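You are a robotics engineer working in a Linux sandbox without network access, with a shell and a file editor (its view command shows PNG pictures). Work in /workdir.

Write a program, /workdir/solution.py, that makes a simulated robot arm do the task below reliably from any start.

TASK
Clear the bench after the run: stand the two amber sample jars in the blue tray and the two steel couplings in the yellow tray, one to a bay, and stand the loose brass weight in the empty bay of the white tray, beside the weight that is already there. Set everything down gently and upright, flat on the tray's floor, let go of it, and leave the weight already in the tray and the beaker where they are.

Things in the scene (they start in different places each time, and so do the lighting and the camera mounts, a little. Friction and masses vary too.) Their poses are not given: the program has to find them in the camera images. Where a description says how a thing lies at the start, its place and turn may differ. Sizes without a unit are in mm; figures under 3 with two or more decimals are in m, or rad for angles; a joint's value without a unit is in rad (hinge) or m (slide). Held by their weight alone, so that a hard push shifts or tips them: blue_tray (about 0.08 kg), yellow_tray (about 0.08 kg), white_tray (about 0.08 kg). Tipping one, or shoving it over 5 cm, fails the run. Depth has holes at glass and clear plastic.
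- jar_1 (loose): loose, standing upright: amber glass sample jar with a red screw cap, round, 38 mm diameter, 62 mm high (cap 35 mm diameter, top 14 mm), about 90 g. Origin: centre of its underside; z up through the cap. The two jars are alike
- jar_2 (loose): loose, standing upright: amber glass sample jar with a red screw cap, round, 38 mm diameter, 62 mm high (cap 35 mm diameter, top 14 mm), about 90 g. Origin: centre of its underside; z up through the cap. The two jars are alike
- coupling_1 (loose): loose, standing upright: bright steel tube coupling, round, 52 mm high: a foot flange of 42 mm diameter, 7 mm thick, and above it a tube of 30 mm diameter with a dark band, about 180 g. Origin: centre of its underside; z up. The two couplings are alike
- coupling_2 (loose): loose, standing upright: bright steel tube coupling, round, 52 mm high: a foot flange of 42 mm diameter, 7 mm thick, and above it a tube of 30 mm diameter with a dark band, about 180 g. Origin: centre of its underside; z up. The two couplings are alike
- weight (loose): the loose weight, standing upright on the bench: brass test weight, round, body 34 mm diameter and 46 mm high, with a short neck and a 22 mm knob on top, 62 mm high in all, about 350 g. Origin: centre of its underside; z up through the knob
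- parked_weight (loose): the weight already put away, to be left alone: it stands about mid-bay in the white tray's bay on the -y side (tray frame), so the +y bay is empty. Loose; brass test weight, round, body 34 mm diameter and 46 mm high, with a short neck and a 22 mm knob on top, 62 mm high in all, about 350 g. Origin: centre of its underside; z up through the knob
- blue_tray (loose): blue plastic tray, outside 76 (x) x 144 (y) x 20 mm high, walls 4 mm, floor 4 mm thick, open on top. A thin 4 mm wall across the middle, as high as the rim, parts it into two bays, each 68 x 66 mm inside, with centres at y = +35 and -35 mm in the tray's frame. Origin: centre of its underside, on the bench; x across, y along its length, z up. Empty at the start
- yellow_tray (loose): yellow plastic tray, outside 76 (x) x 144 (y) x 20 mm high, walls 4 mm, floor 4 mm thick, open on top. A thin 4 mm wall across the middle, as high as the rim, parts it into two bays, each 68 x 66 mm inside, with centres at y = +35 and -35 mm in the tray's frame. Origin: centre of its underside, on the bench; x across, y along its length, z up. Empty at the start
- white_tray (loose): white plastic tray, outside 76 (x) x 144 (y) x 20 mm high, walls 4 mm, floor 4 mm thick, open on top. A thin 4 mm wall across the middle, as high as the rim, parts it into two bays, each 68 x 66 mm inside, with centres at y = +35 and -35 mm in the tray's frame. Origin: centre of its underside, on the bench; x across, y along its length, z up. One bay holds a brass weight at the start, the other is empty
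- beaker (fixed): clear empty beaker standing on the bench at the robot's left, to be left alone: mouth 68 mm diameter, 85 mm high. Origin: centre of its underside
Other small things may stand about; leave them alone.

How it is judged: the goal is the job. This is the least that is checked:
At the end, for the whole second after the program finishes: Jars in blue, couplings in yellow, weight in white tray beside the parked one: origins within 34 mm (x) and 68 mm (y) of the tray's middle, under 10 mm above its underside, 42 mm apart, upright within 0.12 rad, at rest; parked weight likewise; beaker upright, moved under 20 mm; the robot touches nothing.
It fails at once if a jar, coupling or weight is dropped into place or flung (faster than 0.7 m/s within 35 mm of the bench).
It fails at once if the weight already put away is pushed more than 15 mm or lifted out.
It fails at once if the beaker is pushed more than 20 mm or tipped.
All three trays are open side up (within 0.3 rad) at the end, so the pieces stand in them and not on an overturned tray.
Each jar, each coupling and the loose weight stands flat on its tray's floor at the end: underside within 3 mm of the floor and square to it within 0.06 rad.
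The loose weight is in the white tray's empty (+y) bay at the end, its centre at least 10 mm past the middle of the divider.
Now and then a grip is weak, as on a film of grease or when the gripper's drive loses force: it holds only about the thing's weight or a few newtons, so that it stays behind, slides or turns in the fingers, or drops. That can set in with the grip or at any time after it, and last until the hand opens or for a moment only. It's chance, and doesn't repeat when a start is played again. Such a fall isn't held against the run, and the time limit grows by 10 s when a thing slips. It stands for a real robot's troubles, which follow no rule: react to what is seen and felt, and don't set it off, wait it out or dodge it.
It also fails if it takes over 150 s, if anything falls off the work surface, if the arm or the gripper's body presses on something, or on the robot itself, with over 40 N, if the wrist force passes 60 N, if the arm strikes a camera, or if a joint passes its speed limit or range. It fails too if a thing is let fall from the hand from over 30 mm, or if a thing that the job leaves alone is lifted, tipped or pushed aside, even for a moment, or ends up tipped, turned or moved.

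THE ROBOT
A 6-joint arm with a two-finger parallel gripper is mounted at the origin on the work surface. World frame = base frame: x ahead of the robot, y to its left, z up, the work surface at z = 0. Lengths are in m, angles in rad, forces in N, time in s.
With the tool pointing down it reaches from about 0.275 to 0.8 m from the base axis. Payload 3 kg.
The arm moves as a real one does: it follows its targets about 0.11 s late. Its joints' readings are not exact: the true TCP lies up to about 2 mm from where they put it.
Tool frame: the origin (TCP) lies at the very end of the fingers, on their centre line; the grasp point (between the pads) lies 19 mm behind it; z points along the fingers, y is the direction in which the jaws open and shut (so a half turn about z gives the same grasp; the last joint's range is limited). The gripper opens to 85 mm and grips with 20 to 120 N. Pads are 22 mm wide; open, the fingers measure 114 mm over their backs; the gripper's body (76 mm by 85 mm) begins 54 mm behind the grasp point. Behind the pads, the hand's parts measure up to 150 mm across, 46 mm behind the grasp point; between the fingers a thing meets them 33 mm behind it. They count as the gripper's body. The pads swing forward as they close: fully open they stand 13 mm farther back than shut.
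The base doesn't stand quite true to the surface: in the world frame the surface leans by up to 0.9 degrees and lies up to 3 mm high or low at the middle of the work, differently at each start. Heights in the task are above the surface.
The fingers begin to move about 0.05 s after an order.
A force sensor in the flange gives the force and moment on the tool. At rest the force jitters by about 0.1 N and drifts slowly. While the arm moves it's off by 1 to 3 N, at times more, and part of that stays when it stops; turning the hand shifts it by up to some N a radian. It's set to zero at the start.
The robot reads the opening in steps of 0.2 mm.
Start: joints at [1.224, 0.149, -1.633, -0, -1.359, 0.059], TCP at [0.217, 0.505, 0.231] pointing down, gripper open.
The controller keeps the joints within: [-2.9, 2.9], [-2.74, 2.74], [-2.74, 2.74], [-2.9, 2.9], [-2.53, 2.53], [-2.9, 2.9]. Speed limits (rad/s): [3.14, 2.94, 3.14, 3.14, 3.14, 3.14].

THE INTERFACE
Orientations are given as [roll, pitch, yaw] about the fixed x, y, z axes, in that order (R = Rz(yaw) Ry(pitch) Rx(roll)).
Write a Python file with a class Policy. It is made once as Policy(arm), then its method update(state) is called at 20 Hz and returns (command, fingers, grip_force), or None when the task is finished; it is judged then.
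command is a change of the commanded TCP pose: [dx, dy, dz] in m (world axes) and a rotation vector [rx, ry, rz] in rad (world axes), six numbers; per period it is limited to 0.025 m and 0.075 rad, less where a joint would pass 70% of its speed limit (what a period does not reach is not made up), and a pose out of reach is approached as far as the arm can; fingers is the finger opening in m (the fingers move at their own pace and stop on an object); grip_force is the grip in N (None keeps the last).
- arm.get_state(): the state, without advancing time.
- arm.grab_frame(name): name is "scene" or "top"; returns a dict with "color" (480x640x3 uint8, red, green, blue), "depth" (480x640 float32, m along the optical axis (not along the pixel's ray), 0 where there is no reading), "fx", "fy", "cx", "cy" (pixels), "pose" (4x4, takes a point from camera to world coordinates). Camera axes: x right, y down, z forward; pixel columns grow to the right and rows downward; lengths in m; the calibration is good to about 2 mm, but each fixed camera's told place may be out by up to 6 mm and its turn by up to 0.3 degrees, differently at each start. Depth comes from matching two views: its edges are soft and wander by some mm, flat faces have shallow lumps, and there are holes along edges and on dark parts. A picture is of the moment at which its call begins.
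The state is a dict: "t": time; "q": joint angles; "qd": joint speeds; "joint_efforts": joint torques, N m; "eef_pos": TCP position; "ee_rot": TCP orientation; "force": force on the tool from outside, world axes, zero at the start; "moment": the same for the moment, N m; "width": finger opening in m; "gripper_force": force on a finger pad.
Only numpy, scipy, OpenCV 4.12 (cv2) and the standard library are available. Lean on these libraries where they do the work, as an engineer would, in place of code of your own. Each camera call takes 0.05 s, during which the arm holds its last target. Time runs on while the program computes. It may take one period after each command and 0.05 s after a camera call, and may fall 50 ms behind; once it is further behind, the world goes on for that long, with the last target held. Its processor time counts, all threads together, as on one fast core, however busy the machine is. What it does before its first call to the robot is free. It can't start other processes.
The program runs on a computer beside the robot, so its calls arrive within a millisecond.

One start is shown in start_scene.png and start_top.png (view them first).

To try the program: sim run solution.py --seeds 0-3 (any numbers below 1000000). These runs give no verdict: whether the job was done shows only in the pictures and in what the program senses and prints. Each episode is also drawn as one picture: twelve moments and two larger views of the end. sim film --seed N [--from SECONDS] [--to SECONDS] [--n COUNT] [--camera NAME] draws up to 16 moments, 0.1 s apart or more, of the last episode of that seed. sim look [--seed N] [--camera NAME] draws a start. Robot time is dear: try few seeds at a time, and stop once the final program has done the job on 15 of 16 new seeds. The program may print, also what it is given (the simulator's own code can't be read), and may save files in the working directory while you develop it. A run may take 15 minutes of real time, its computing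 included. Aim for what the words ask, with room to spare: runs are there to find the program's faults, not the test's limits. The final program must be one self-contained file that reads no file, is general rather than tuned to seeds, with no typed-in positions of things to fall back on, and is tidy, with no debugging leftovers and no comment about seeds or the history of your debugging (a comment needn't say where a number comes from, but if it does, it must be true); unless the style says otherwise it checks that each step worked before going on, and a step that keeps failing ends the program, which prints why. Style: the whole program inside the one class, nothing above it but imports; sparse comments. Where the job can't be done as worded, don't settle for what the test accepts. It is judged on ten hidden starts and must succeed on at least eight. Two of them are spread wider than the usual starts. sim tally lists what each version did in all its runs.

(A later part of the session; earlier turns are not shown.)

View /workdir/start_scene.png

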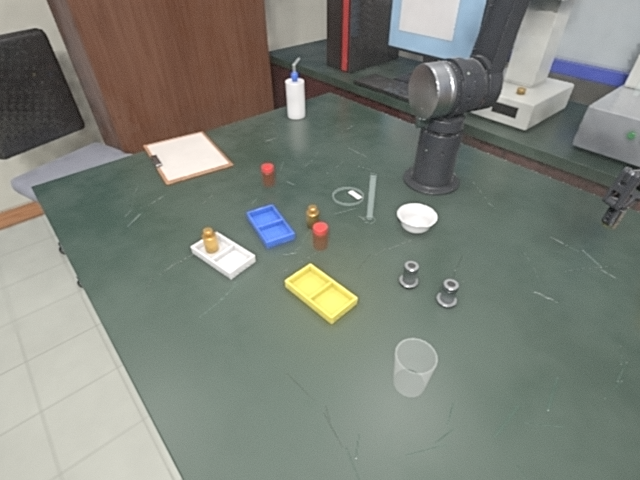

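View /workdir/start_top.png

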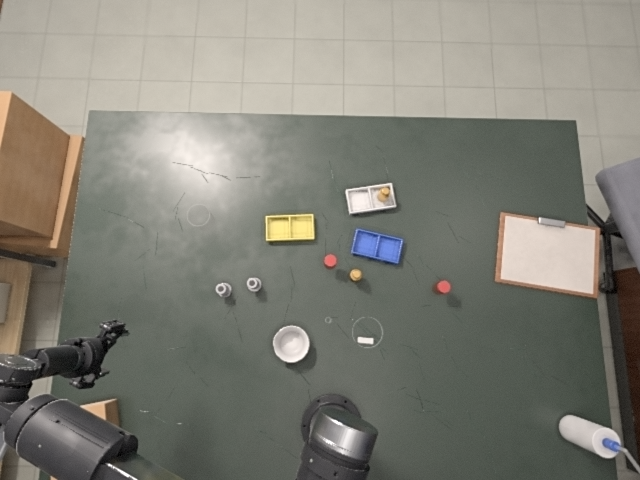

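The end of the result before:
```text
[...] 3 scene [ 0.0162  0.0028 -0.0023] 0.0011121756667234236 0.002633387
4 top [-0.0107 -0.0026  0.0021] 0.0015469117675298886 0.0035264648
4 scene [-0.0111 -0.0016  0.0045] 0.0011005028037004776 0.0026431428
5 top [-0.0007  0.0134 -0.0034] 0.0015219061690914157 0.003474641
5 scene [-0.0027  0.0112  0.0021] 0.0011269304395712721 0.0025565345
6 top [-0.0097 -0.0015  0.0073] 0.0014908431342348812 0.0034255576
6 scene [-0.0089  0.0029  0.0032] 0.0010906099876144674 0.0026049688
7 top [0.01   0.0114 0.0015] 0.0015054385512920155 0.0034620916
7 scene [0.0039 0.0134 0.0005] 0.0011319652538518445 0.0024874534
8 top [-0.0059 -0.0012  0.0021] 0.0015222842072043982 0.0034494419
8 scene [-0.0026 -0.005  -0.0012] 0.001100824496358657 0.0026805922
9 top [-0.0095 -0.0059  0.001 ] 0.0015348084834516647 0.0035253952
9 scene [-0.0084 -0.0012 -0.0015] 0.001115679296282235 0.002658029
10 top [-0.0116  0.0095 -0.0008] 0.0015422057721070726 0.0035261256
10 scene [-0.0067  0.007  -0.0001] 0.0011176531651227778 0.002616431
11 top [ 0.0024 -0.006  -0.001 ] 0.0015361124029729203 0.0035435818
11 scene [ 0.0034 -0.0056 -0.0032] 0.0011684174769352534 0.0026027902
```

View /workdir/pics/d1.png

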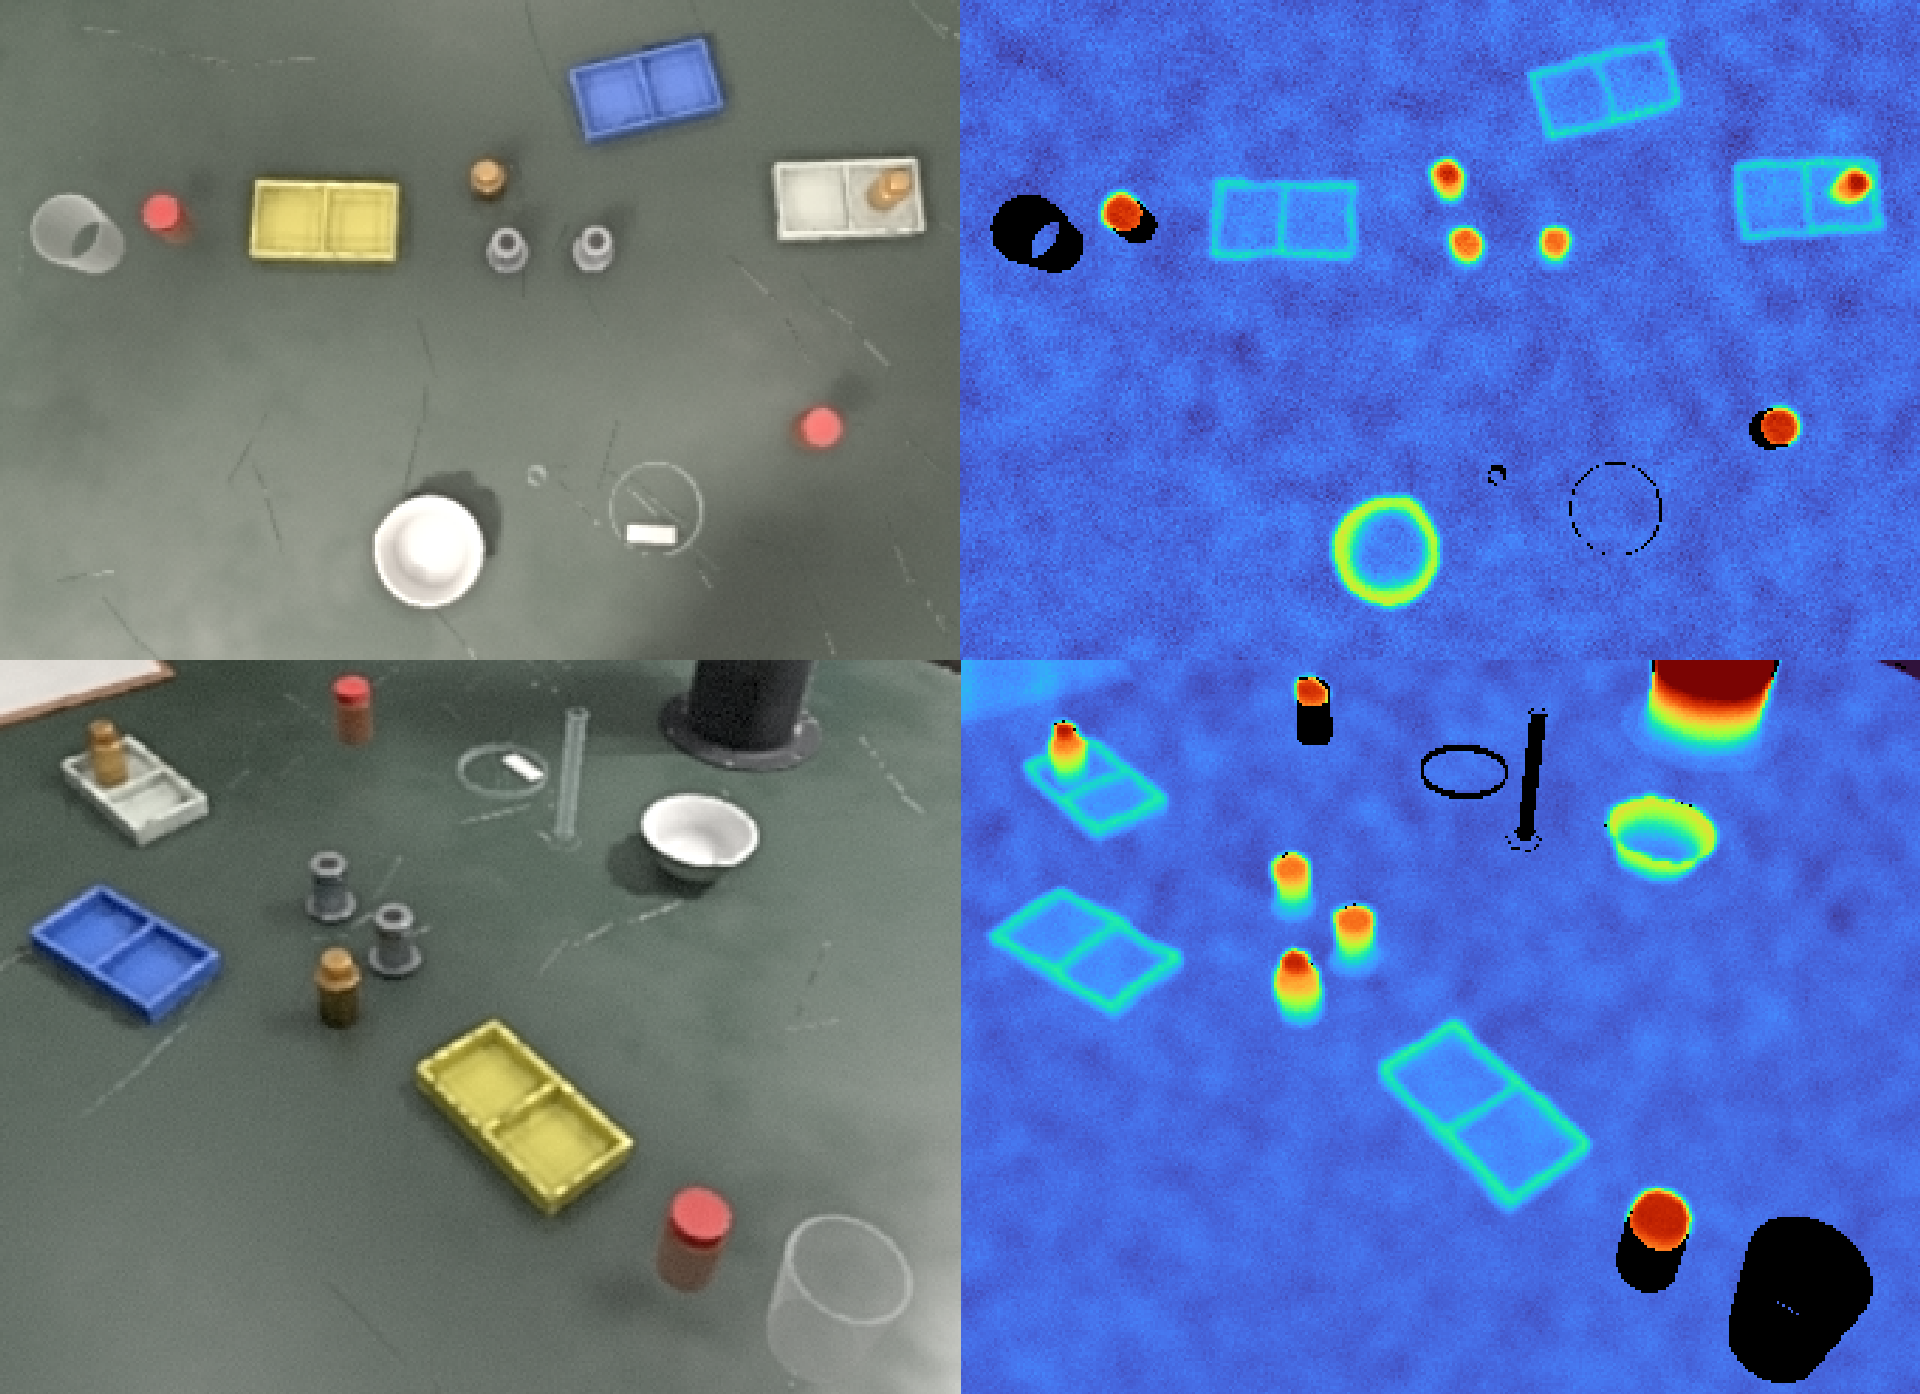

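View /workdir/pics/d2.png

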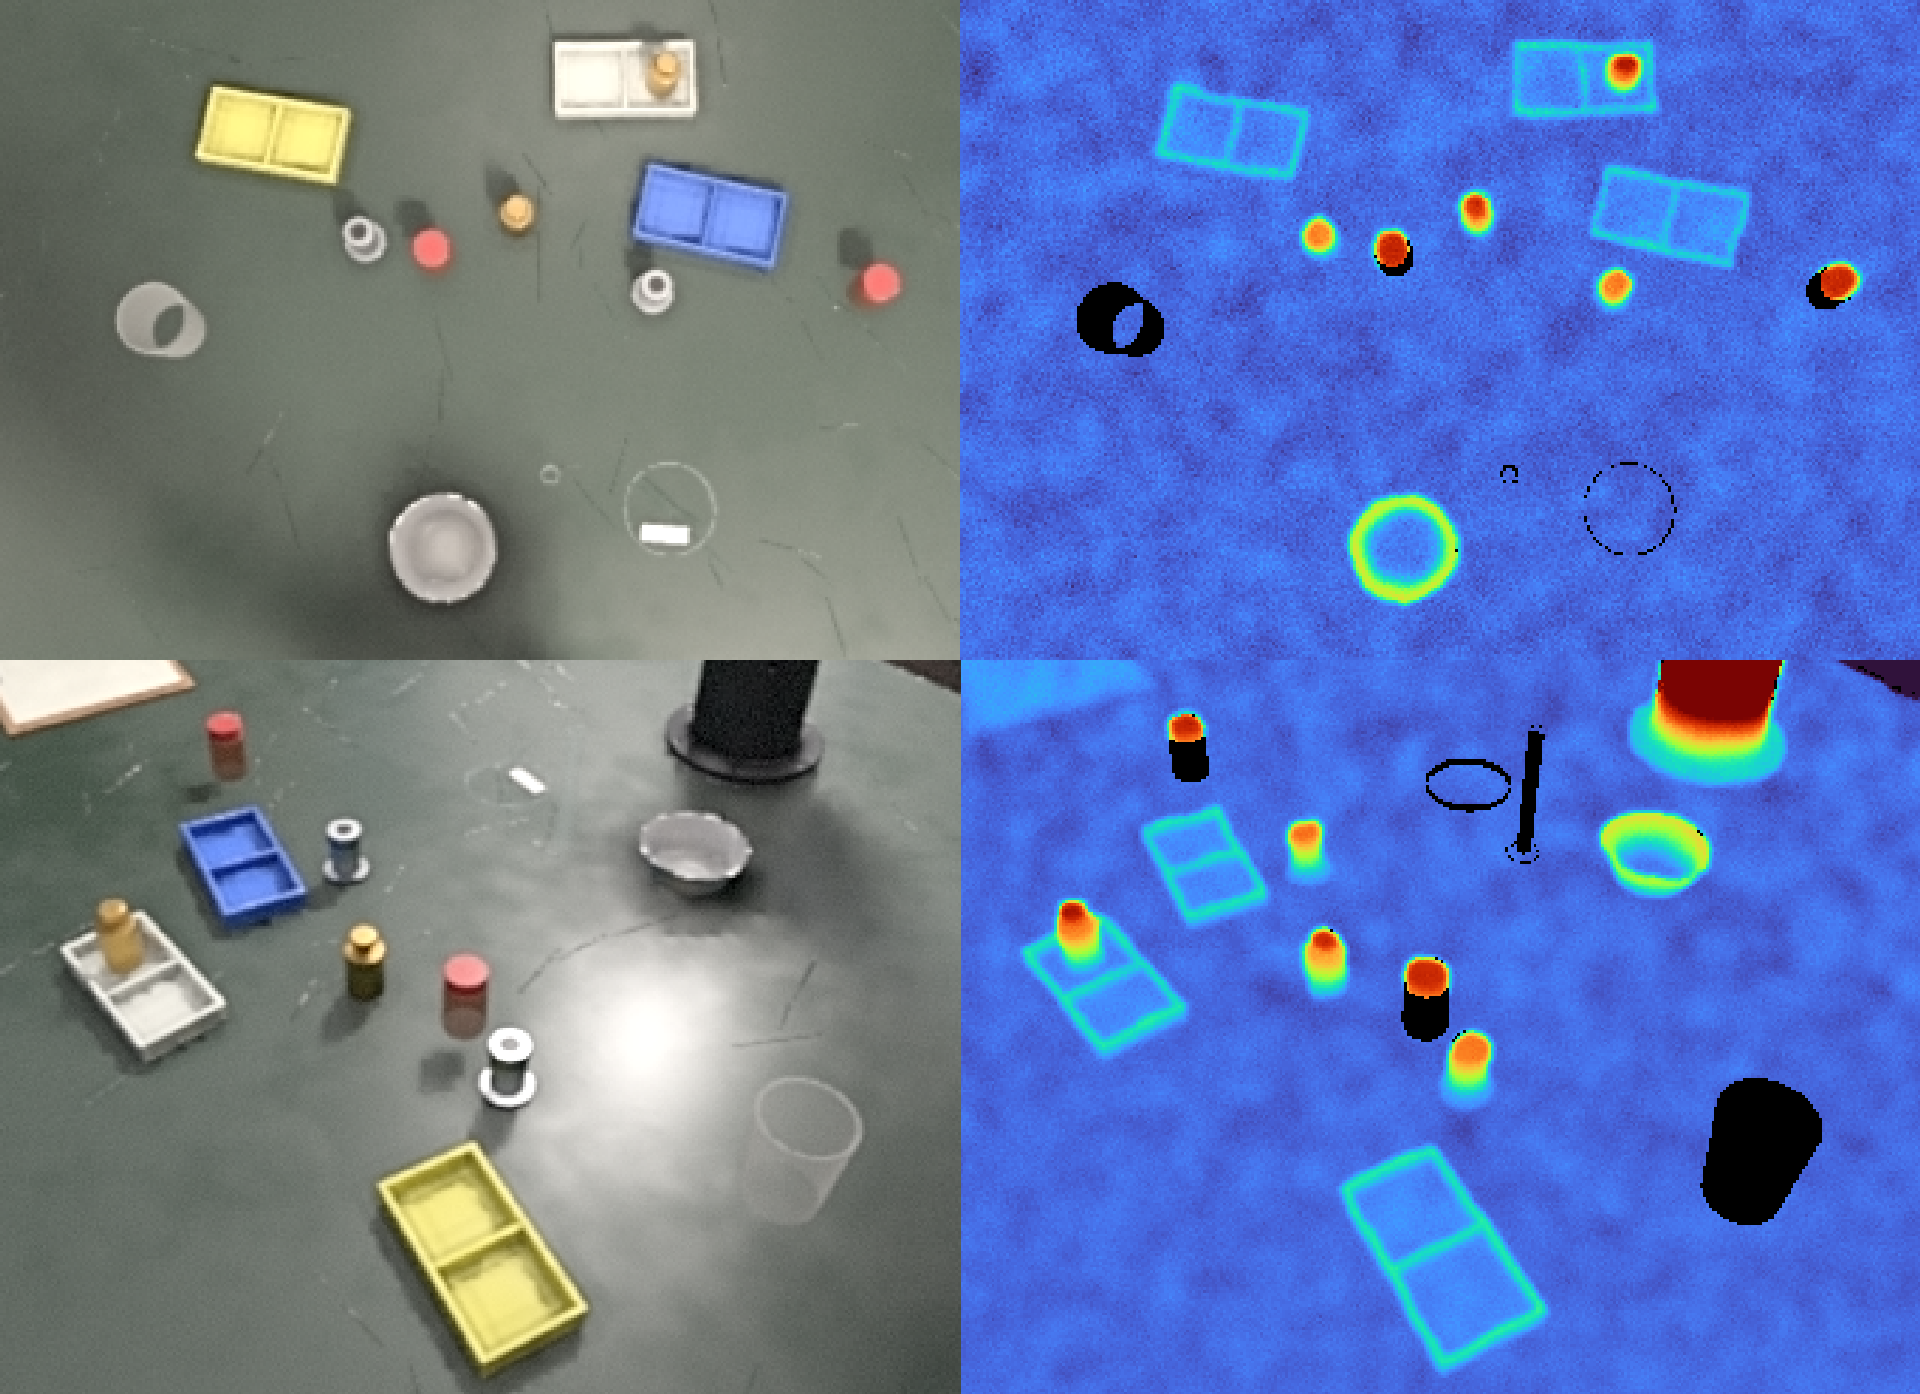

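```bash
cd /workdir; cat > cap2.py <<'E'
import numpy as np, pickle, os
from scipy.spatial.transform import Rotation as Ro
class Policy:
    def __init__(s, arm): s.arm=arm; s.g=s.run(); s.log=[]
    def update(s, st):
        s.st=st; s.log.append(st); return next(s.g,None)
    def mv(s,p,R,T,w):
        n=int(T*20);d=np.r_[np.array(p)-s.p,(R*s.R.inv()).as_rotvec()]
        u=np.linspace(0,1,n+1);u=u*u*(3-2*u)
        for k in np.diff(u): yield d*k,w,40
        s.p=np.array(p);s.R=R
        for _ in range(10): yield np.zeros(6),w,40
    def run(s):
        s.p=s.st['eef_pos'];s.R=Ro.from_euler('xyz',s.st['ee_rot']);out=[]
        for p,e,w in [((.5,0,.15),(np.pi,0,.9),0),((.5,0,.15),(np.pi,0,.9),.06),((.5,0,.15),(np.pi,0,-.67),0),((.7,-.2,.2),(np.pi,0,0),.035),((.45,-.2,.25),(np.pi+.5,.4,0),.035)]:
            yield from s.mv(p,Ro.from_euler('xyz',e),2.2,w)
            d={'state':s.st}
            print(s.st['eef_pos']-s.p,s.st['q'],s.st['force'],s.st['width'])
            for n in ('top','scene'): d[n]=[s.arm.grab_frame(n) for _ in range(3)]
            out.append(d)
        pickle.dump((out,s.log),open('data/hand.pkl','wb'))
E
sim run cap2.py --seeds 1
cat > v3.py <<'E'
import pickle,cv2,numpy as np,sys
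from scipy import ndimage as ni
np.set_printoptions(precision=1,suppress=True,linewidth=200)
def cloud(fs):
    f=fs[0];ds=np.array([g['depth'] for g in fs]);ok=ds>0
    d=ds.sum(0)/np.maximum(ok.sum(0),1)
    v,u=np.mgrid[:480,:640]
    P=np.stack([(u-f['cx'])/f['fx']*d,(v-f['cy'])/f['fy']*d,d],-1)
    return P@f['pose'][:3,:3].T+f['pose'][:3,3],d
if __name__=='__main__':
  for i in range(12):
    dd=pickle.load(open('data/cap%02d.pkl'%i,'rb'));C=[]
    for n in ('top','scene'):
        P,d=cloud(dd[n])
        w=(d>0)&(P[...,0]>.28)&(P[...,0]<.8)&(abs(P[...,1])<.45);m=w&(abs(P[...,2])<.03)
        Q=P[m];A=np.c_[Q[:,:2],np.ones(len(Q))];k=np.ones(len(Q),bool)
        for t in (.01,.005,.004,.004):
            c=np.linalg.lstsq(A[k],Q[k,2],rcond=None)[0];r=Q[:,2]-A@c;k=abs(r)<t
        H=P[...,2]-P[...,:2]@c[:2]-c[2]
        L,N=ni.label(w&(H>.04));cs=[]
        for l in range(1,N+1):
            m=L==l
            if m.sum()<15: continue
            m&=H>np.percentile(H[m],90)-.005
            cs.append(P[m].mean(0))
        C.append(np.array(cs))
    df=np.array([C[1][np.argmin(np.linalg.norm(C[1]-a,axis=1))]-a for a in C[0]])*1e3
    m=(d>0)&(np.hypot(P[...,0],P[...,1])<.1)&(H>.04)&(H<.13);Q=P[m]
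    from scipy.optimize import least_squares as ls
    r=ls(lambda x:np.hypot(*(Q[:,:2]-x[:2]).T)-x[2],[0,0,.06],loss='cauchy',f_scale=.002)
    print(i,len(df),df.mean(0),df.std(0),'base',r.x*1e3)
  out,log=pickle.load(open('data/hand.pkl','rb'));rows=[]
  for o in out[:3]:
    row=[]
    for n in ('scene','top'):
        P,d=cloud(o[n]);im=cv2.applyColorMap(np.clip((P[...,2]-.1)/.4*255,0,255).astype(np.uint8),cv2.COLORMAP_TURBO);im[d==0]=0
        sl=np.s_[0:220,220:380] if n=='scene' else np.s_[100:320,250:410]
        row+=[o[n][0]['color'][...,::-1][sl],im[sl]]
    rows.append(np.hstack(row))
  cv2.imwrite('pics/h.png',cv2.resize(np.vstack(rows),None,fx=2.8,fy=2.8,interpolation=cv2.INTER_CUBIC))
E
python3 v3.py
```

View /workdir/pics/h.png

```text
seed 1: ran (16.38 s, 0.08 s of it while the program computed)
  peaks (forces smoothed over 0.04 s; joint_speed as a share of its limit): {'wrist_N': 0.84, 'joint_speed': 0.33}
  printed:
    [-9.75099793e-05  1.29169759e-04  6.62643231e-04] [ 6.49902403e-02  8.28865770e-02 -1.87268644e+00  7.78475255e-05
     -1.18529179e+00 -8.35597986e-01] [-1.3669445   0.86875941 -0.31630108] 0.0
    [8.95389082e-05 5.89874971e-04 5.15661489e-04] [ 6.49909270e-02  8.36051393e-02 -1.87208338e+00  1.59280097e-03
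     -1.18518529e+00 -8.35596940e-01] [-1.24475234  1.29189692 -0.86753008] 0.060078
    [8.96541487e-05 5.90431767e-04 5.17538552e-04] [ 6.49921129e-02  8.35988364e-02 -1.87208611e+00  1.59265424e-03
     -1.18518322e+00  7.35847603e-01] [-5.88756335  1.96566621  0.30183951] 0.0
    [-1.18837736e-04  6.74414304e-05  7.10868405e-05] [-2.33600046e-01  6.46264310e-01 -1.05419928e+00 -4.20663431e-04
     -1.44064782e+00 -2.33591972e-01] [-3.40318158 -0.34237335 -0.20601283] 0.034968
    [0.00019082 0.00017479 0.00061927] [-0.51668414  0.46214442 -1.30583777  0.27015721 -1.94348841 -0.38818286] [-3.13109889 -0.54016637 -1.42764013] 0.034968
seed 1 drawn, picture: /workdir/pics/film_15_1.png
1 run
0 6 [-6.   1.6  4.9] [1.5 1.9 1. ] base [-3.9  1.  59.4]
1 6 [ 8.8 -6.7 -8.7] [1.5 2.1 1.3] base [ 1.8  0.5 58.2]
2 6 [-4.2  6.8 -7.4] [1.7 1.6 1.1] base [ 1.1  7.1 57.6]
3 6 [ 6.1  7.5 -8.9] [1.  2.1 1.6] base [ 2.9  3.9 57.2]
4 6 [5.  3.1 2.3] [2.4 1.7 0.7] base [-2.4  1.2 57.6]
5 6 [7.2 2.2 5. ] [1.6 1.9 1.6] base [ 5.   0.  57.9]
6 6 [ 9.3  5.3 -4.3] [0.7 2.3 1.8] base [ 5.8  1.6 56.8]
7 6 [ 0.7  6.1 -2.1] [2.5 2.3 2.2] base [-4.9  4.3 59. ]
8 6 [ 6.6  4.9 -4.6] [1.9 1.9 1.7] base [ 3.8  1.6 57.9]
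9 6 [-5.8  5.  -2.4] [1.  1.5 2.2] base [ 0.3  6.4 56.9]
10 6 [2.9 7.2 0.4] [1.1 1.5 1.4] base [ 0.2  6.3 58.2]
11 6 [ 7.6  0.4 -1.7] [1.9 1.6 0.6] base [ 1.5 -0.6 55.8]
```

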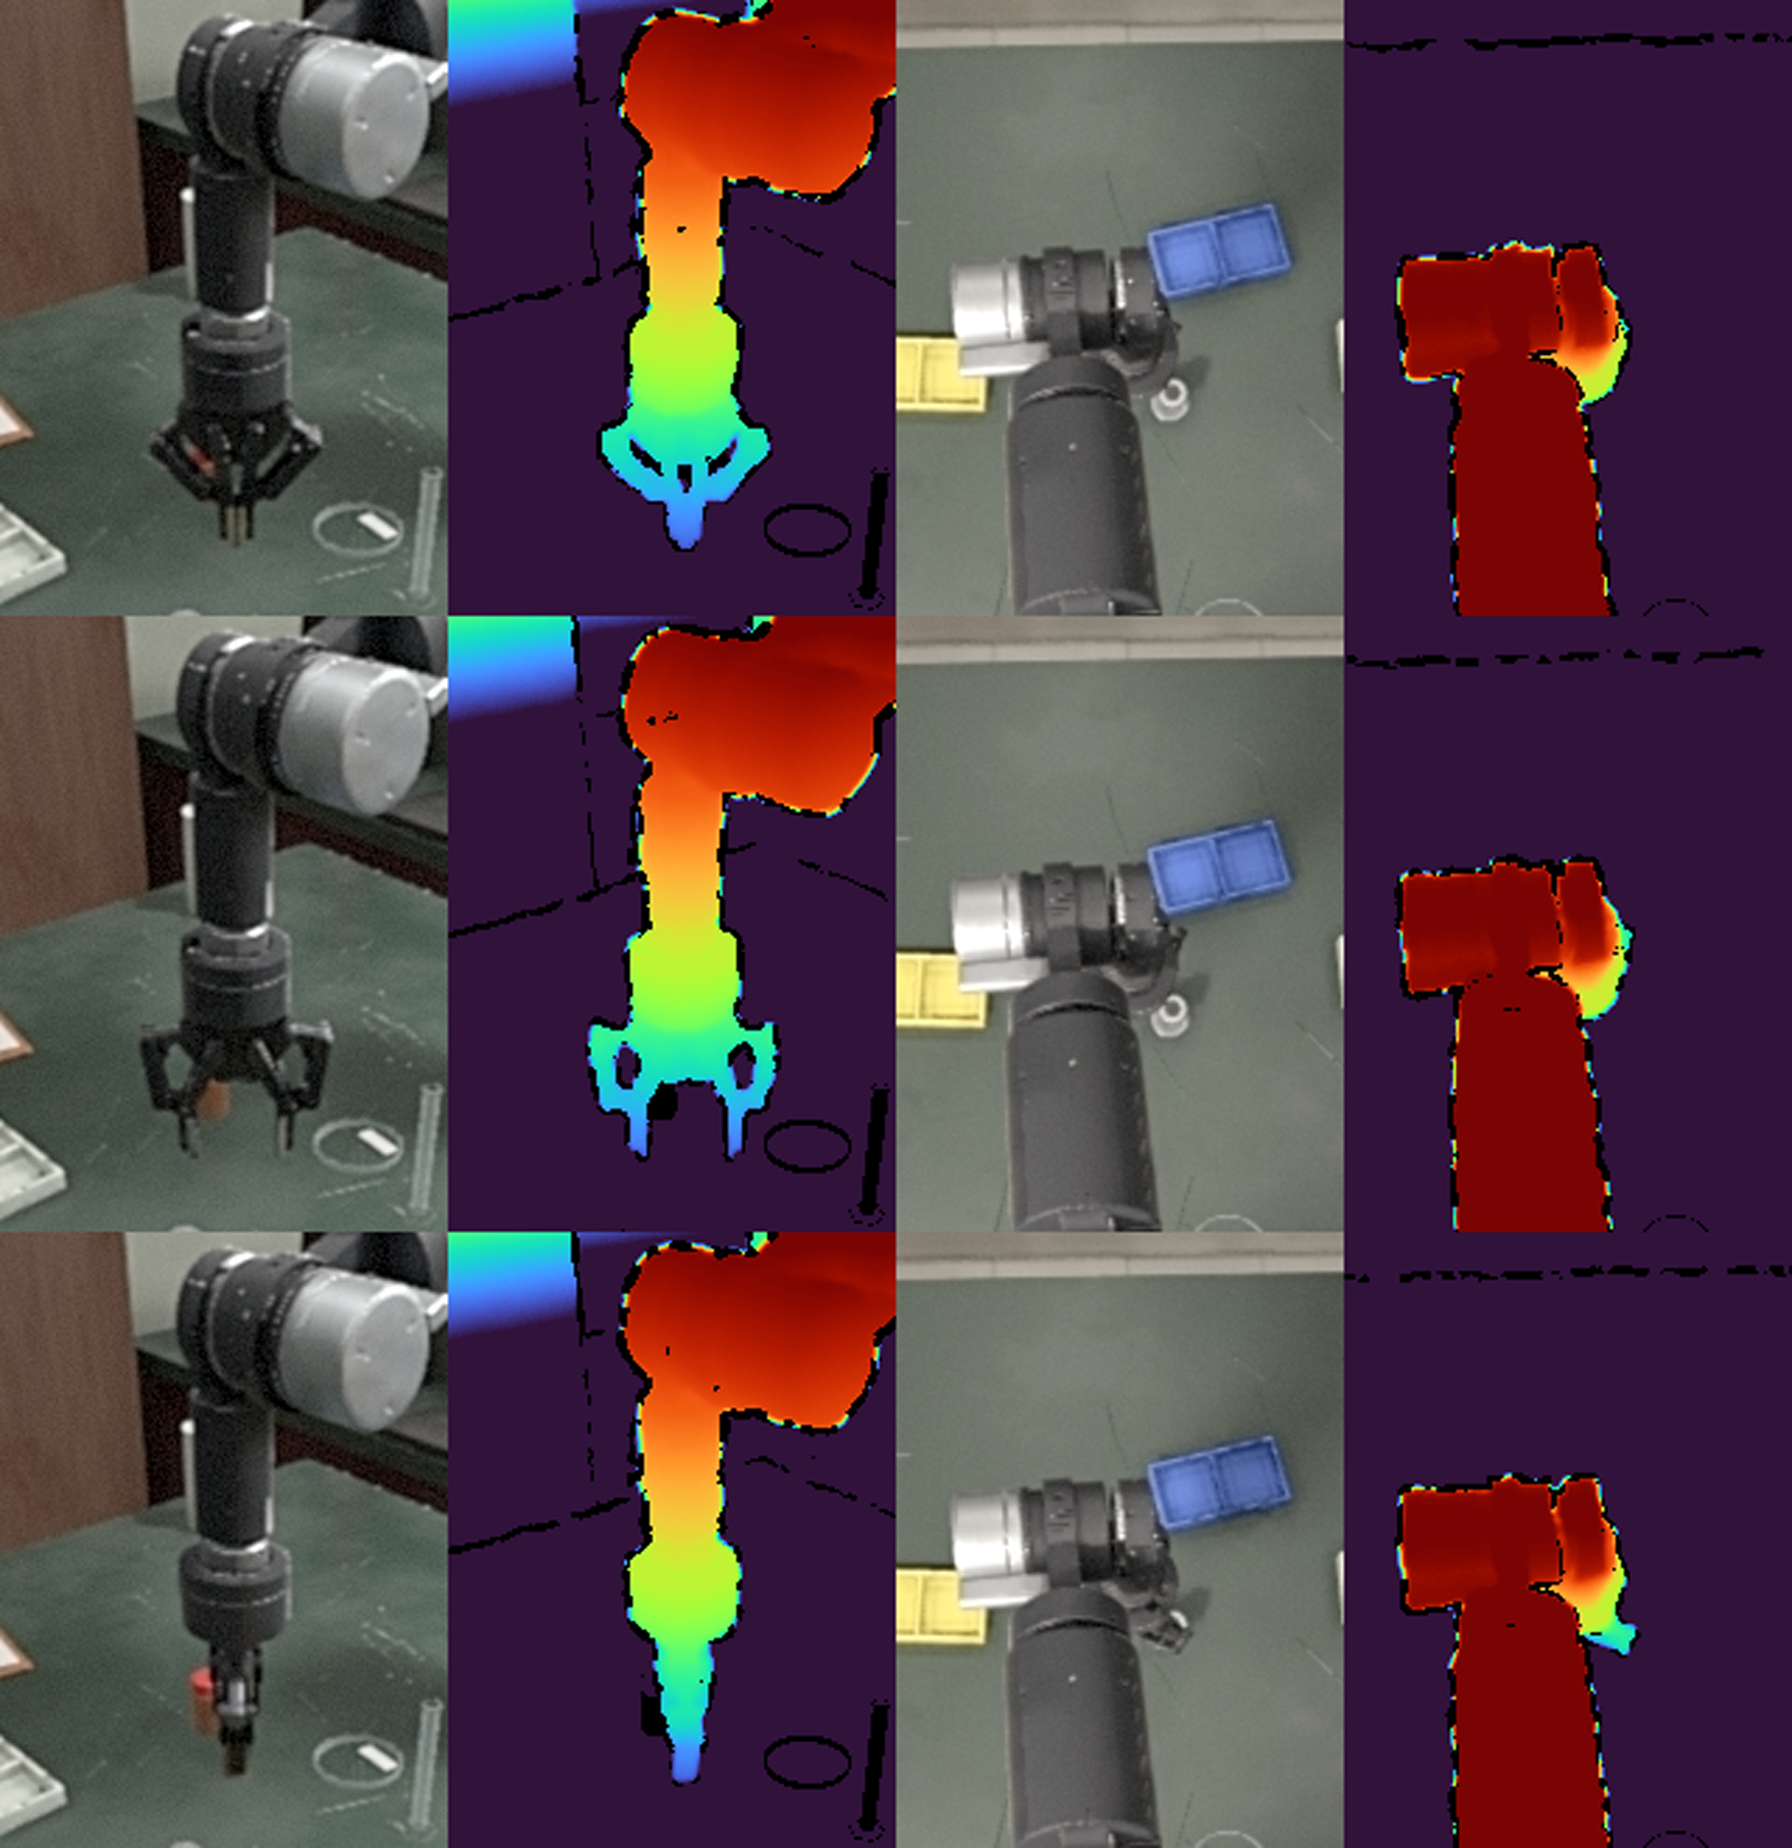

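```bash
cd /workdir; cat > v4.py <<'E'
from v3 import *
from scipy.optimize import least_squares as ls
from scipy.spatial.transform import Rotation as Ro
out,log=pickle.load(open('data/hand.pkl','rb'))
ims=[]
for o in out:
    st=o['state'];P,d=cloud(o['scene']);R=Ro.from_euler('xyz',st['ee_rot']).as_matrix()
    good=ni.binary_erosion(d>0,iterations=2)
    T=(P[good]-st['eef_pos'])@R
    print('--')
    for a,b in [(.105,.115),(.115,.125),(.125,.135),(.135,.145),(.145,.155),(.115,.145),(.19,.22),(.22,.26)]:
        Q=T[(-T[:,2]>a)&(-T[:,2]<b)&(np.hypot(T[:,0],T[:,1])<.055)]
        r=ls(lambda x:np.hypot(*(Q[:,:2]-x[:2]).T)-x[2],[0,0,.04],loss='cauchy',f_scale=.001)
        print(a,b,len(Q),R[:2,:2]@r.x[:2]*1e3,round(r.x[2]*1e3,1),round(np.std(r.fun)*1e3,1))
    T=(P[d>0]-st['eef_pos'])@R;T=T[(np.hypot(T[:,0],T[:,1])<.09)&(T[:,2]<.02)&(T[:,2]>-.25)]
    col=[]
    for X in (T[:,1],np.hypot(T[:,0],T[:,1])):
        im=np.full((560,400,3),255,np.uint8);im[::20]=220;im[:,::20]=220;im[500]=0;im[:,200]=0
        for x,z in zip(X,T[:,2]):cv2.circle(im,(int(200+x*2000),int(500+z*2000)),1,(200,0,0),-1)
        col.append(im)
    ims.append(np.vstack(col))
cv2.imwrite('pics/h.png',np.hstack(ims))
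q=np.array([s['q'] for s in log]);p=np.array([s['eef_pos'] for s in log]);E=Ro.from_euler('xyz',[s['ee_rot'] for s in log])
import itertools
for s4,s6,off in itertools.product((1,-1),(1,-1),(0,np.pi)):
    Rs=[];R=Ro.identity()
    for ax,a in zip('zyyzyz',(q*[1,1,-1,s4,-1,s6]+[0,0,0,0,0,off]).T):
        R=R*Ro.from_euler(ax,a);Rs.append(R.as_matrix())
    e=(R*E.inv()).magnitude().max();print(s4,s6,off,e)
    if e<.01:
        cols=[(0,2),(0,0),(0,1),(1,2),(1,0),(2,2),(2,0),(3,1),(4,2),(4,0)]
        A=np.stack([Rs[i][:,:,j].ravel() for i,j in cols],1);x=np.linalg.lstsq(A,p.ravel(),rcond=None)[0]
        print(list(zip(cols,np.round(x,4))),abs(A@x-p.ravel()).max())
for s in log[:60:3]+log[110:165:4]:print(round(s['t'],2),s['force'],s['moment']*100,round(s['width'],4),round(s['gripper_force'],1))
E
python3 v4.py
```

View /workdir/pics/h.png

```text
--
0.105 0.115 112 [-53.8 -71.9] 105.0 3.5
0.115 0.125 69 [-0.6 -2.1] 34.0 2.6
0.125 0.135 135 [5.1 4.2] 32.4 0.9
0.135 0.145 157 [4.9 4.7] 32.7 0.8
0.145 0.155 169 [3.  4.2] 34.4 0.8
0.115 0.145 361 [5.2 4.7] 32.2 2.5
0.19 0.22 365 [1.3 3.2] 23.2 1.1
0.22 0.26 530 [0.4 1.3] 25.2 0.9
--
0.105 0.115 120 [-60.7 -78.5] 114.1 2.5
0.115 0.125 71 [-4.4 -7.1] 38.0 3.5
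0.125 0.135 139 [4.4 4.7] 32.5 1.6
0.135 0.145 165 [1.9 2.8] 35.5 0.8
0.145 0.155 174 [1.6 2.8] 36.1 0.9
0.115 0.145 375 [4.1 4.7] 32.7 3.2
0.19 0.22 354 [1.4 3.7] 22.7 1.7
0.22 0.26 580 [0.2 1.1] 25.4 0.9
--
0.105 0.115 69 [18.3 22.5] 11.4 2.6
0.115 0.125 57 [ 8.6 10.8] 25.3 2.1
0.125 0.135 115 [4.2 4.6] 32.7 1.0
0.135 0.145 167 [2.7 3.6] 34.3 0.9
0.145 0.155 163 [2.4 3.5] 35.2 0.9
0.115 0.145 339 [3.7 4.3] 33.3 1.4
0.19 0.22 359 [0.9 3.1] 23.4 1.2
0.22 0.26 578 [-0.   0.9] 25.4 1.3
--
0.105 0.115 88 [-3.4 23.4] 18.4 4.9
0.115 0.125 83 [ 2.8 24.5] 15.1 4.3
0.125 0.135 161 [2.8 4.9] 34.2 0.8
0.135 0.145 206 [2.9 4.1] 35.1 0.7
0.145 0.155 209 [1.6 2.4] 36.8 0.7
0.115 0.145 450 [2.8 4.3] 34.8 2.3
0.19 0.22 460 [0.8 2.9] 23.9 0.9
0.22 0.26 681 [1.1 2.1] 24.8 1.2
--
0.105 0.115 64 [-92.6   6.1] 115.1 3.8
0.115 0.125 74 [ 4.5 16.6] 17.0 3.6
0.125 0.135 152 [ 2.7 -2.9] 38.4 1.1
0.135 0.145 165 [ 4.7 -0.3] 36.1 1.9
0.145 0.155 167 [ 3.  -2.5] 38.4 1.1
0.115 0.145 391 [ 3.7 -1.7] 37.3 4.9
0.19 0.22 304 [5.1 3.5] 20.4 1.8
0.22 0.26 419 [3.3 0.1] 24.0 1.9
1 1 0 3.141592653343954
1 1 3.141592653589793 2.4584048993369363e-10
[((0, 2), np.float64(0.283)), ((0, 0), np.float64(-0.0)), ((0, 1), np.float64(0.0181)), ((1, 2), np.float64(0.3768)), ((1, 0), np.float64(0.0)), ((2, 2), np.float64(0.5043)), ((2, 0), np.float64(-0.0)), ((3, 1), np.float64(-0.0504)), ((4, 2), np.float64(0.3186)), ((4, 0), np.float64(-0.0))] 1.4432899320127035e-15
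1 -1 0 3.1391130888274144
1 -1 3.141592653589793 1.6712061467578685
-1 1 0 3.1415583918806473
-1 1 3.141592653589793 0.5403217738692168
-1 -1 0 3.1403087951704567
-1 -1 3.141592653589793 1.6711452467134253
0.0 [0. 0. 0.] [0.9 0.6 0.3] 0.0854 0.0
0.15 [-0.5  0.9  0.3] [ 4.7  3.2 -0. ] 0.0733 0.0
0.3 [-0.3  1.6  0.4] [5.4 1.7 0.7] 0.0515 0.0
0.45 [-0.1  1.3  0.8] [ 2.6  0.3 -0.4] 0.0283 0.0
0.6 [ 0.3  1.3 -0.4] [2.1 2.1 0.2] 0.0046 0.0
0.75 [-0.   1.6 -1.8] [2.1 2.1 1.2] 0.0 0.0
0.9 [-0.2  1.3  0.4] [ 2.1 -0.3  1.3] 0.0 0.0
1.05 [-0.9  0.1  0.5] [1.1 0.9 0.2] 0.0 0.0
1.2 [-0.4  0.5 -0.2] [ 0.5 -0.3  0.7] 0.0 0.0
1.35 [-0.6  0.3 -0.3] [-0.8  1.5  2.3] 0.0 0.0
1.5 [-0.1  0.3 -0. ] [-0.9 -1.7  1.7] 0.0 0.0
1.65 [-0.9  0.9 -0.6] [-1.4  0.8  0.2] 0.0 0.0
1.8 [-1.1  0.6  0.5] [-3.  -0.5  1.3] 0.0 0.0
1.95 [ 0.3  0.4 -0.5] [-2.5 -1.7 -0.6] 0.0 0.0
2.1 [-0.5  0.  -0.2] [-4.8  0.2  0.3] 0.0 0.0
2.25 [ 0.4  0.6 -0. ] [-2.2 -2.4  1.7] 0.0 0.0
2.4 [-1.   0.8 -0.1] [0.5 0.1 2.3] 0.0 0.0
2.55 [-1.3  0.8 -0.3] [0.6 1.4 2.2] 0.0 0.0
2.7 [-1.4  0.9 -0.3] [0.  1.5 2.2] 0.0 0.0
3.15 [-1.3  0.9 -0.3] [0.8 1.3 3.5] 0.0134 0.0
6.1 [-1.6  1.4 -0.6] [-0.1  1.   2.9] 0.0541 0.0
6.3 [-1.5  0.5 -0.6] [-0.1  0.9  1.9] 0.0242 0.0
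6.5 [-0.6 -0.7  0. ] [-1.1  0.  -0.5] 0.0 0.0
6.7 [-2.9 -1.2  0.4] [-0.1  0.8  0.3] 0.0 0.0
6.9 [-2.1 -0.3 -0.7] [-1.2  1.7 -0.1] 0.0 0.0
7.1 [-3.8  0.   0.3] [ 0.4  1.2 -0.5] 0.0 0.0
7.3 [-4.1 -0.2 -0.8] [ 1.4  2.6 -1.5] 0.0 0.0
7.5 [-4.4  0.9  0.7] [ 0.8  2.  -2.1] 0.0 0.0
7.7 [-4.6  0.9  0.3] [ 0.7  2.5 -3.4] 0.0 0.0
7.9 [-5.2  1.4  0.1] [ 0.9  2.9 -3.9] 0.0 0.0
8.1 [-5.4  1.8  0.6] [-0.2  2.6 -5.6] 0.0 0.0
8.3 [-5.7  1.8  0.4] [ 1.1  3.8 -6. ] 0.0 0.0
8.5 [-5.3  1.9  0.3] [ 1.2  2.5 -7. ] 0.0 0.0
8.7 [-5.9  2.   0.3] [ 1.3  2.8 -6.5] 0.0 0.0
```

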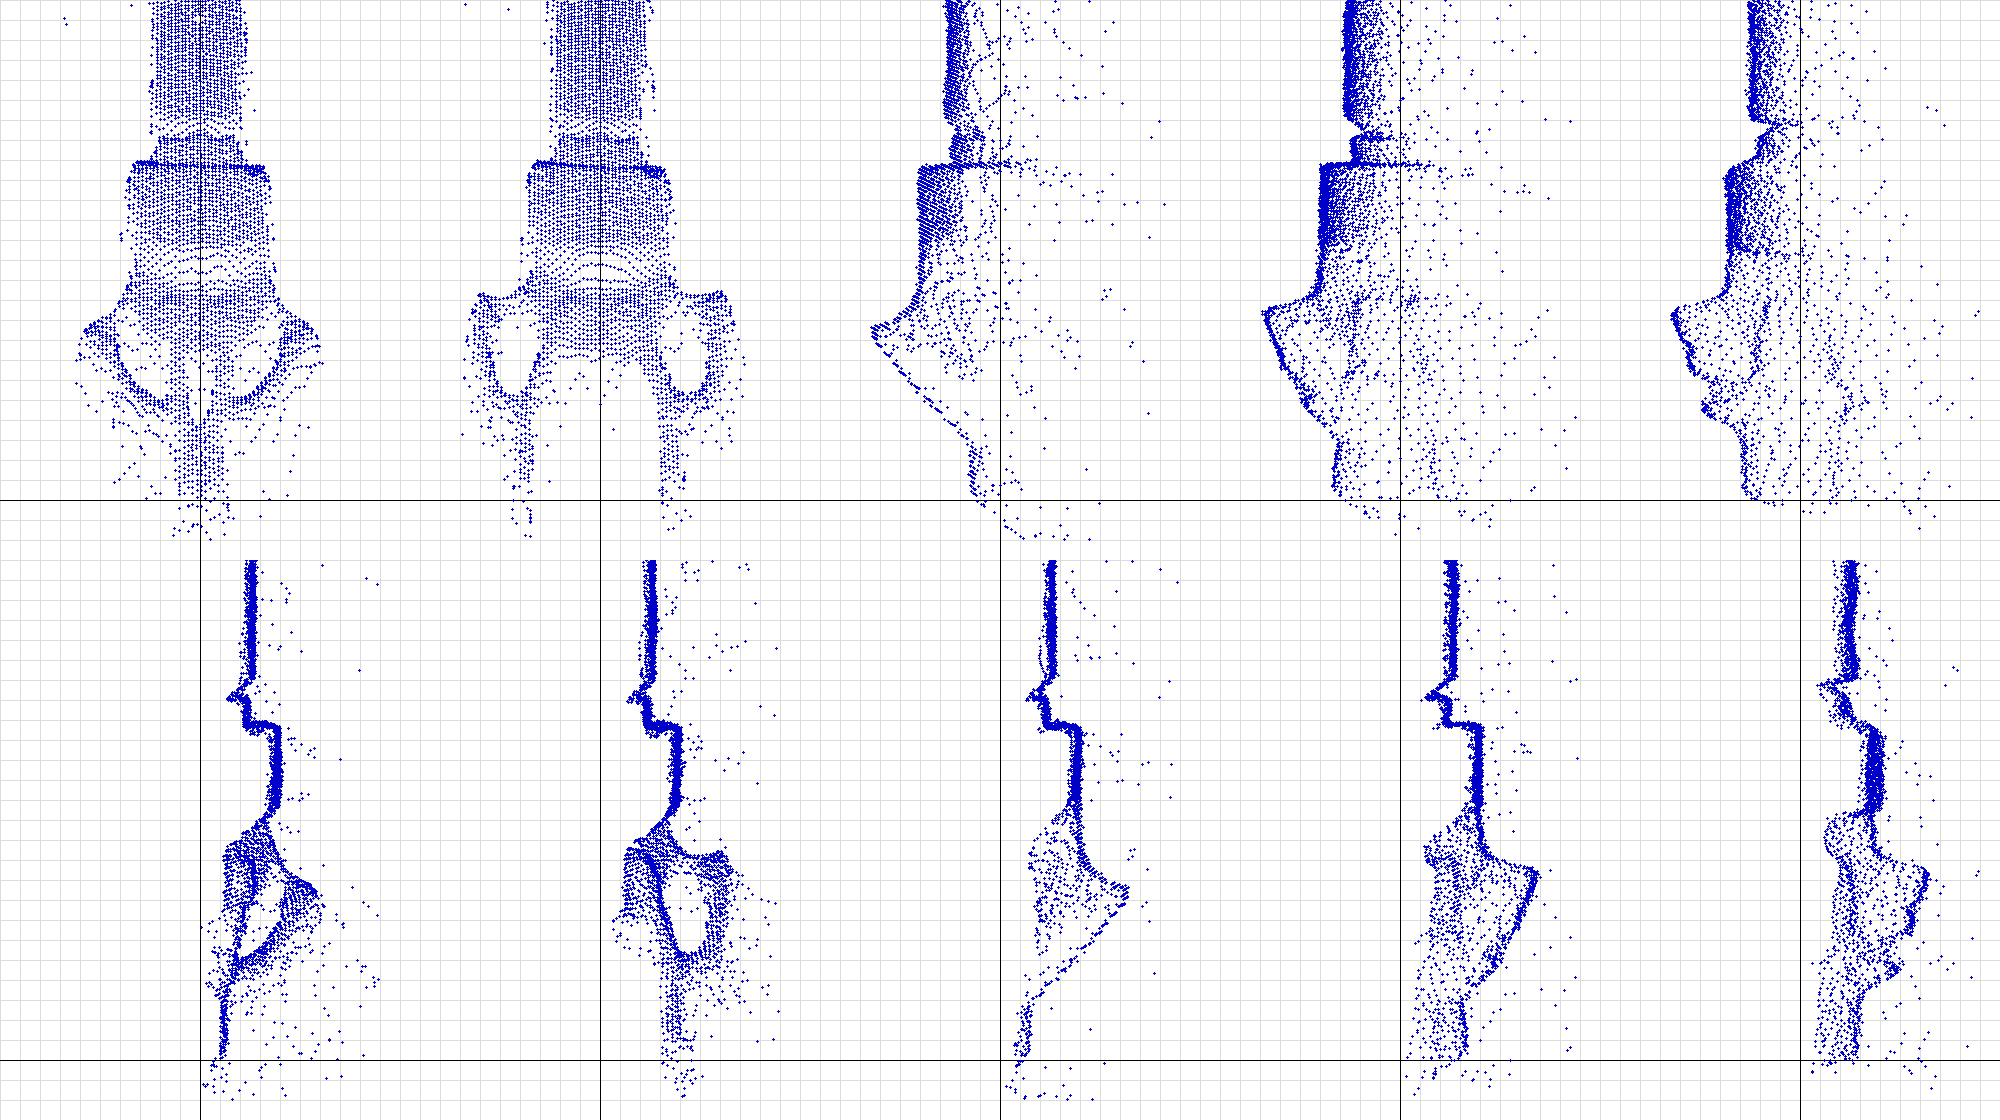

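```bash
cd /workdir; cat > cap3.py <<'E'
import numpy as np, pickle, os
from scipy.spatial.transform import Rotation as Ro
class Policy:
    def __init__(s, arm): s.arm=arm; s.g=s.run(); s.log=[]
    def update(s, st):
        s.st=st; s.log.append(st); return next(s.g,None)
    def mv(s,p,R,T,w):
        n=int(T*20);d=np.r_[np.array(p)-s.p,(R*s.R.inv()).as_rotvec()]
        u=np.linspace(0,1,n+1);u=u*u*(3-2*u)
        for k in np.diff(u): yield d*k,w,40
        s.p=np.array(p);s.R=R
        for _ in range(8): yield np.zeros(6),w,40
    def run(s):
        s.p=s.st['eef_pos'];s.R=Ro.from_euler('xyz',s.st['ee_rot'])
        R=Ro.from_euler('xyz',(np.pi,0,.9))
        yield from s.mv((.47,-.12,.2),R,2.4,0)
        yield from s.mv((.47,-.12,.012),R,1.5,0)
        f0=s.st['force'][2]
        for i in range(60):
            yield np.r_[0,0,-.0004,0,0,0],0,40
            print(round(12-.4*(i+1),1),round(s.st['eef_pos'][2]*1e3,2),round(s.st['force'][2]-f0,1))
            if s.st['force'][2]-f0>3: break
        for i in range(6):
            yield np.zeros(6),0,40
            print(round(s.st['eef_pos'][2]*1e3,2),round(s.st['force'][2]-f0,1))
        for i in range(10): yield np.r_[0,0,.003,0,0,0],0,40
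E
sim run cap3.py --seeds 1
```

```text
seed 1: ran (8.5 s)
  peaks (forces smoothed over 0.04 s; joint_speed as a share of its limit): {'wrist_N': 20.29, 'joint_speed': 0.34}
  printed:
    11.6 12.54 0.1
    11.2 12.54 0.3
    10.8 12.54 0.6
    10.4 12.54 1.0
    10.0 12.25 0.5
    9.6 11.72 1.0
    9.2 10.92 0.9
    8.8 10.19 0.5
    8.4 9.62 1.5
    8.0 9.19 1.2
    7.6 8.81 0.9
    7.2 8.45 1.1
    6.8 8.09 1.0
    6.4 7.73 1.4
    6.0 7.37 1.2
    5.6 7.01 1.1
    5.2 6.64 1.0
    4.8 6.28 0.9
    4.4 5.92 0.5
    4.0 5.55 0.9
    3.6 5.11 1.1
    3.2 4.5 0.8
    2.8 3.95 0.6
    2.4 3.51 0.7
    2.0 3.15 0.4
    1.6 2.78 0.9
    1.2 2.43 0.9
    0.8 2.06 0.8
    0.4 1.69 0.5
    0.0 1.33 0.6
    -0.4 0.96 0.8
    -0.8 0.59 0.3
    -1.2 0.23 0.1
    -1.6 -0.02 14.4
    -0.05 20.6
    -0.05 20.6
    -0.05 20.5
    -0.05 20.5
    -0.05 20.5
    -0.05 20.5
seed 1 drawn, picture: /workdir/pics/film_16_1.png
1 run
```

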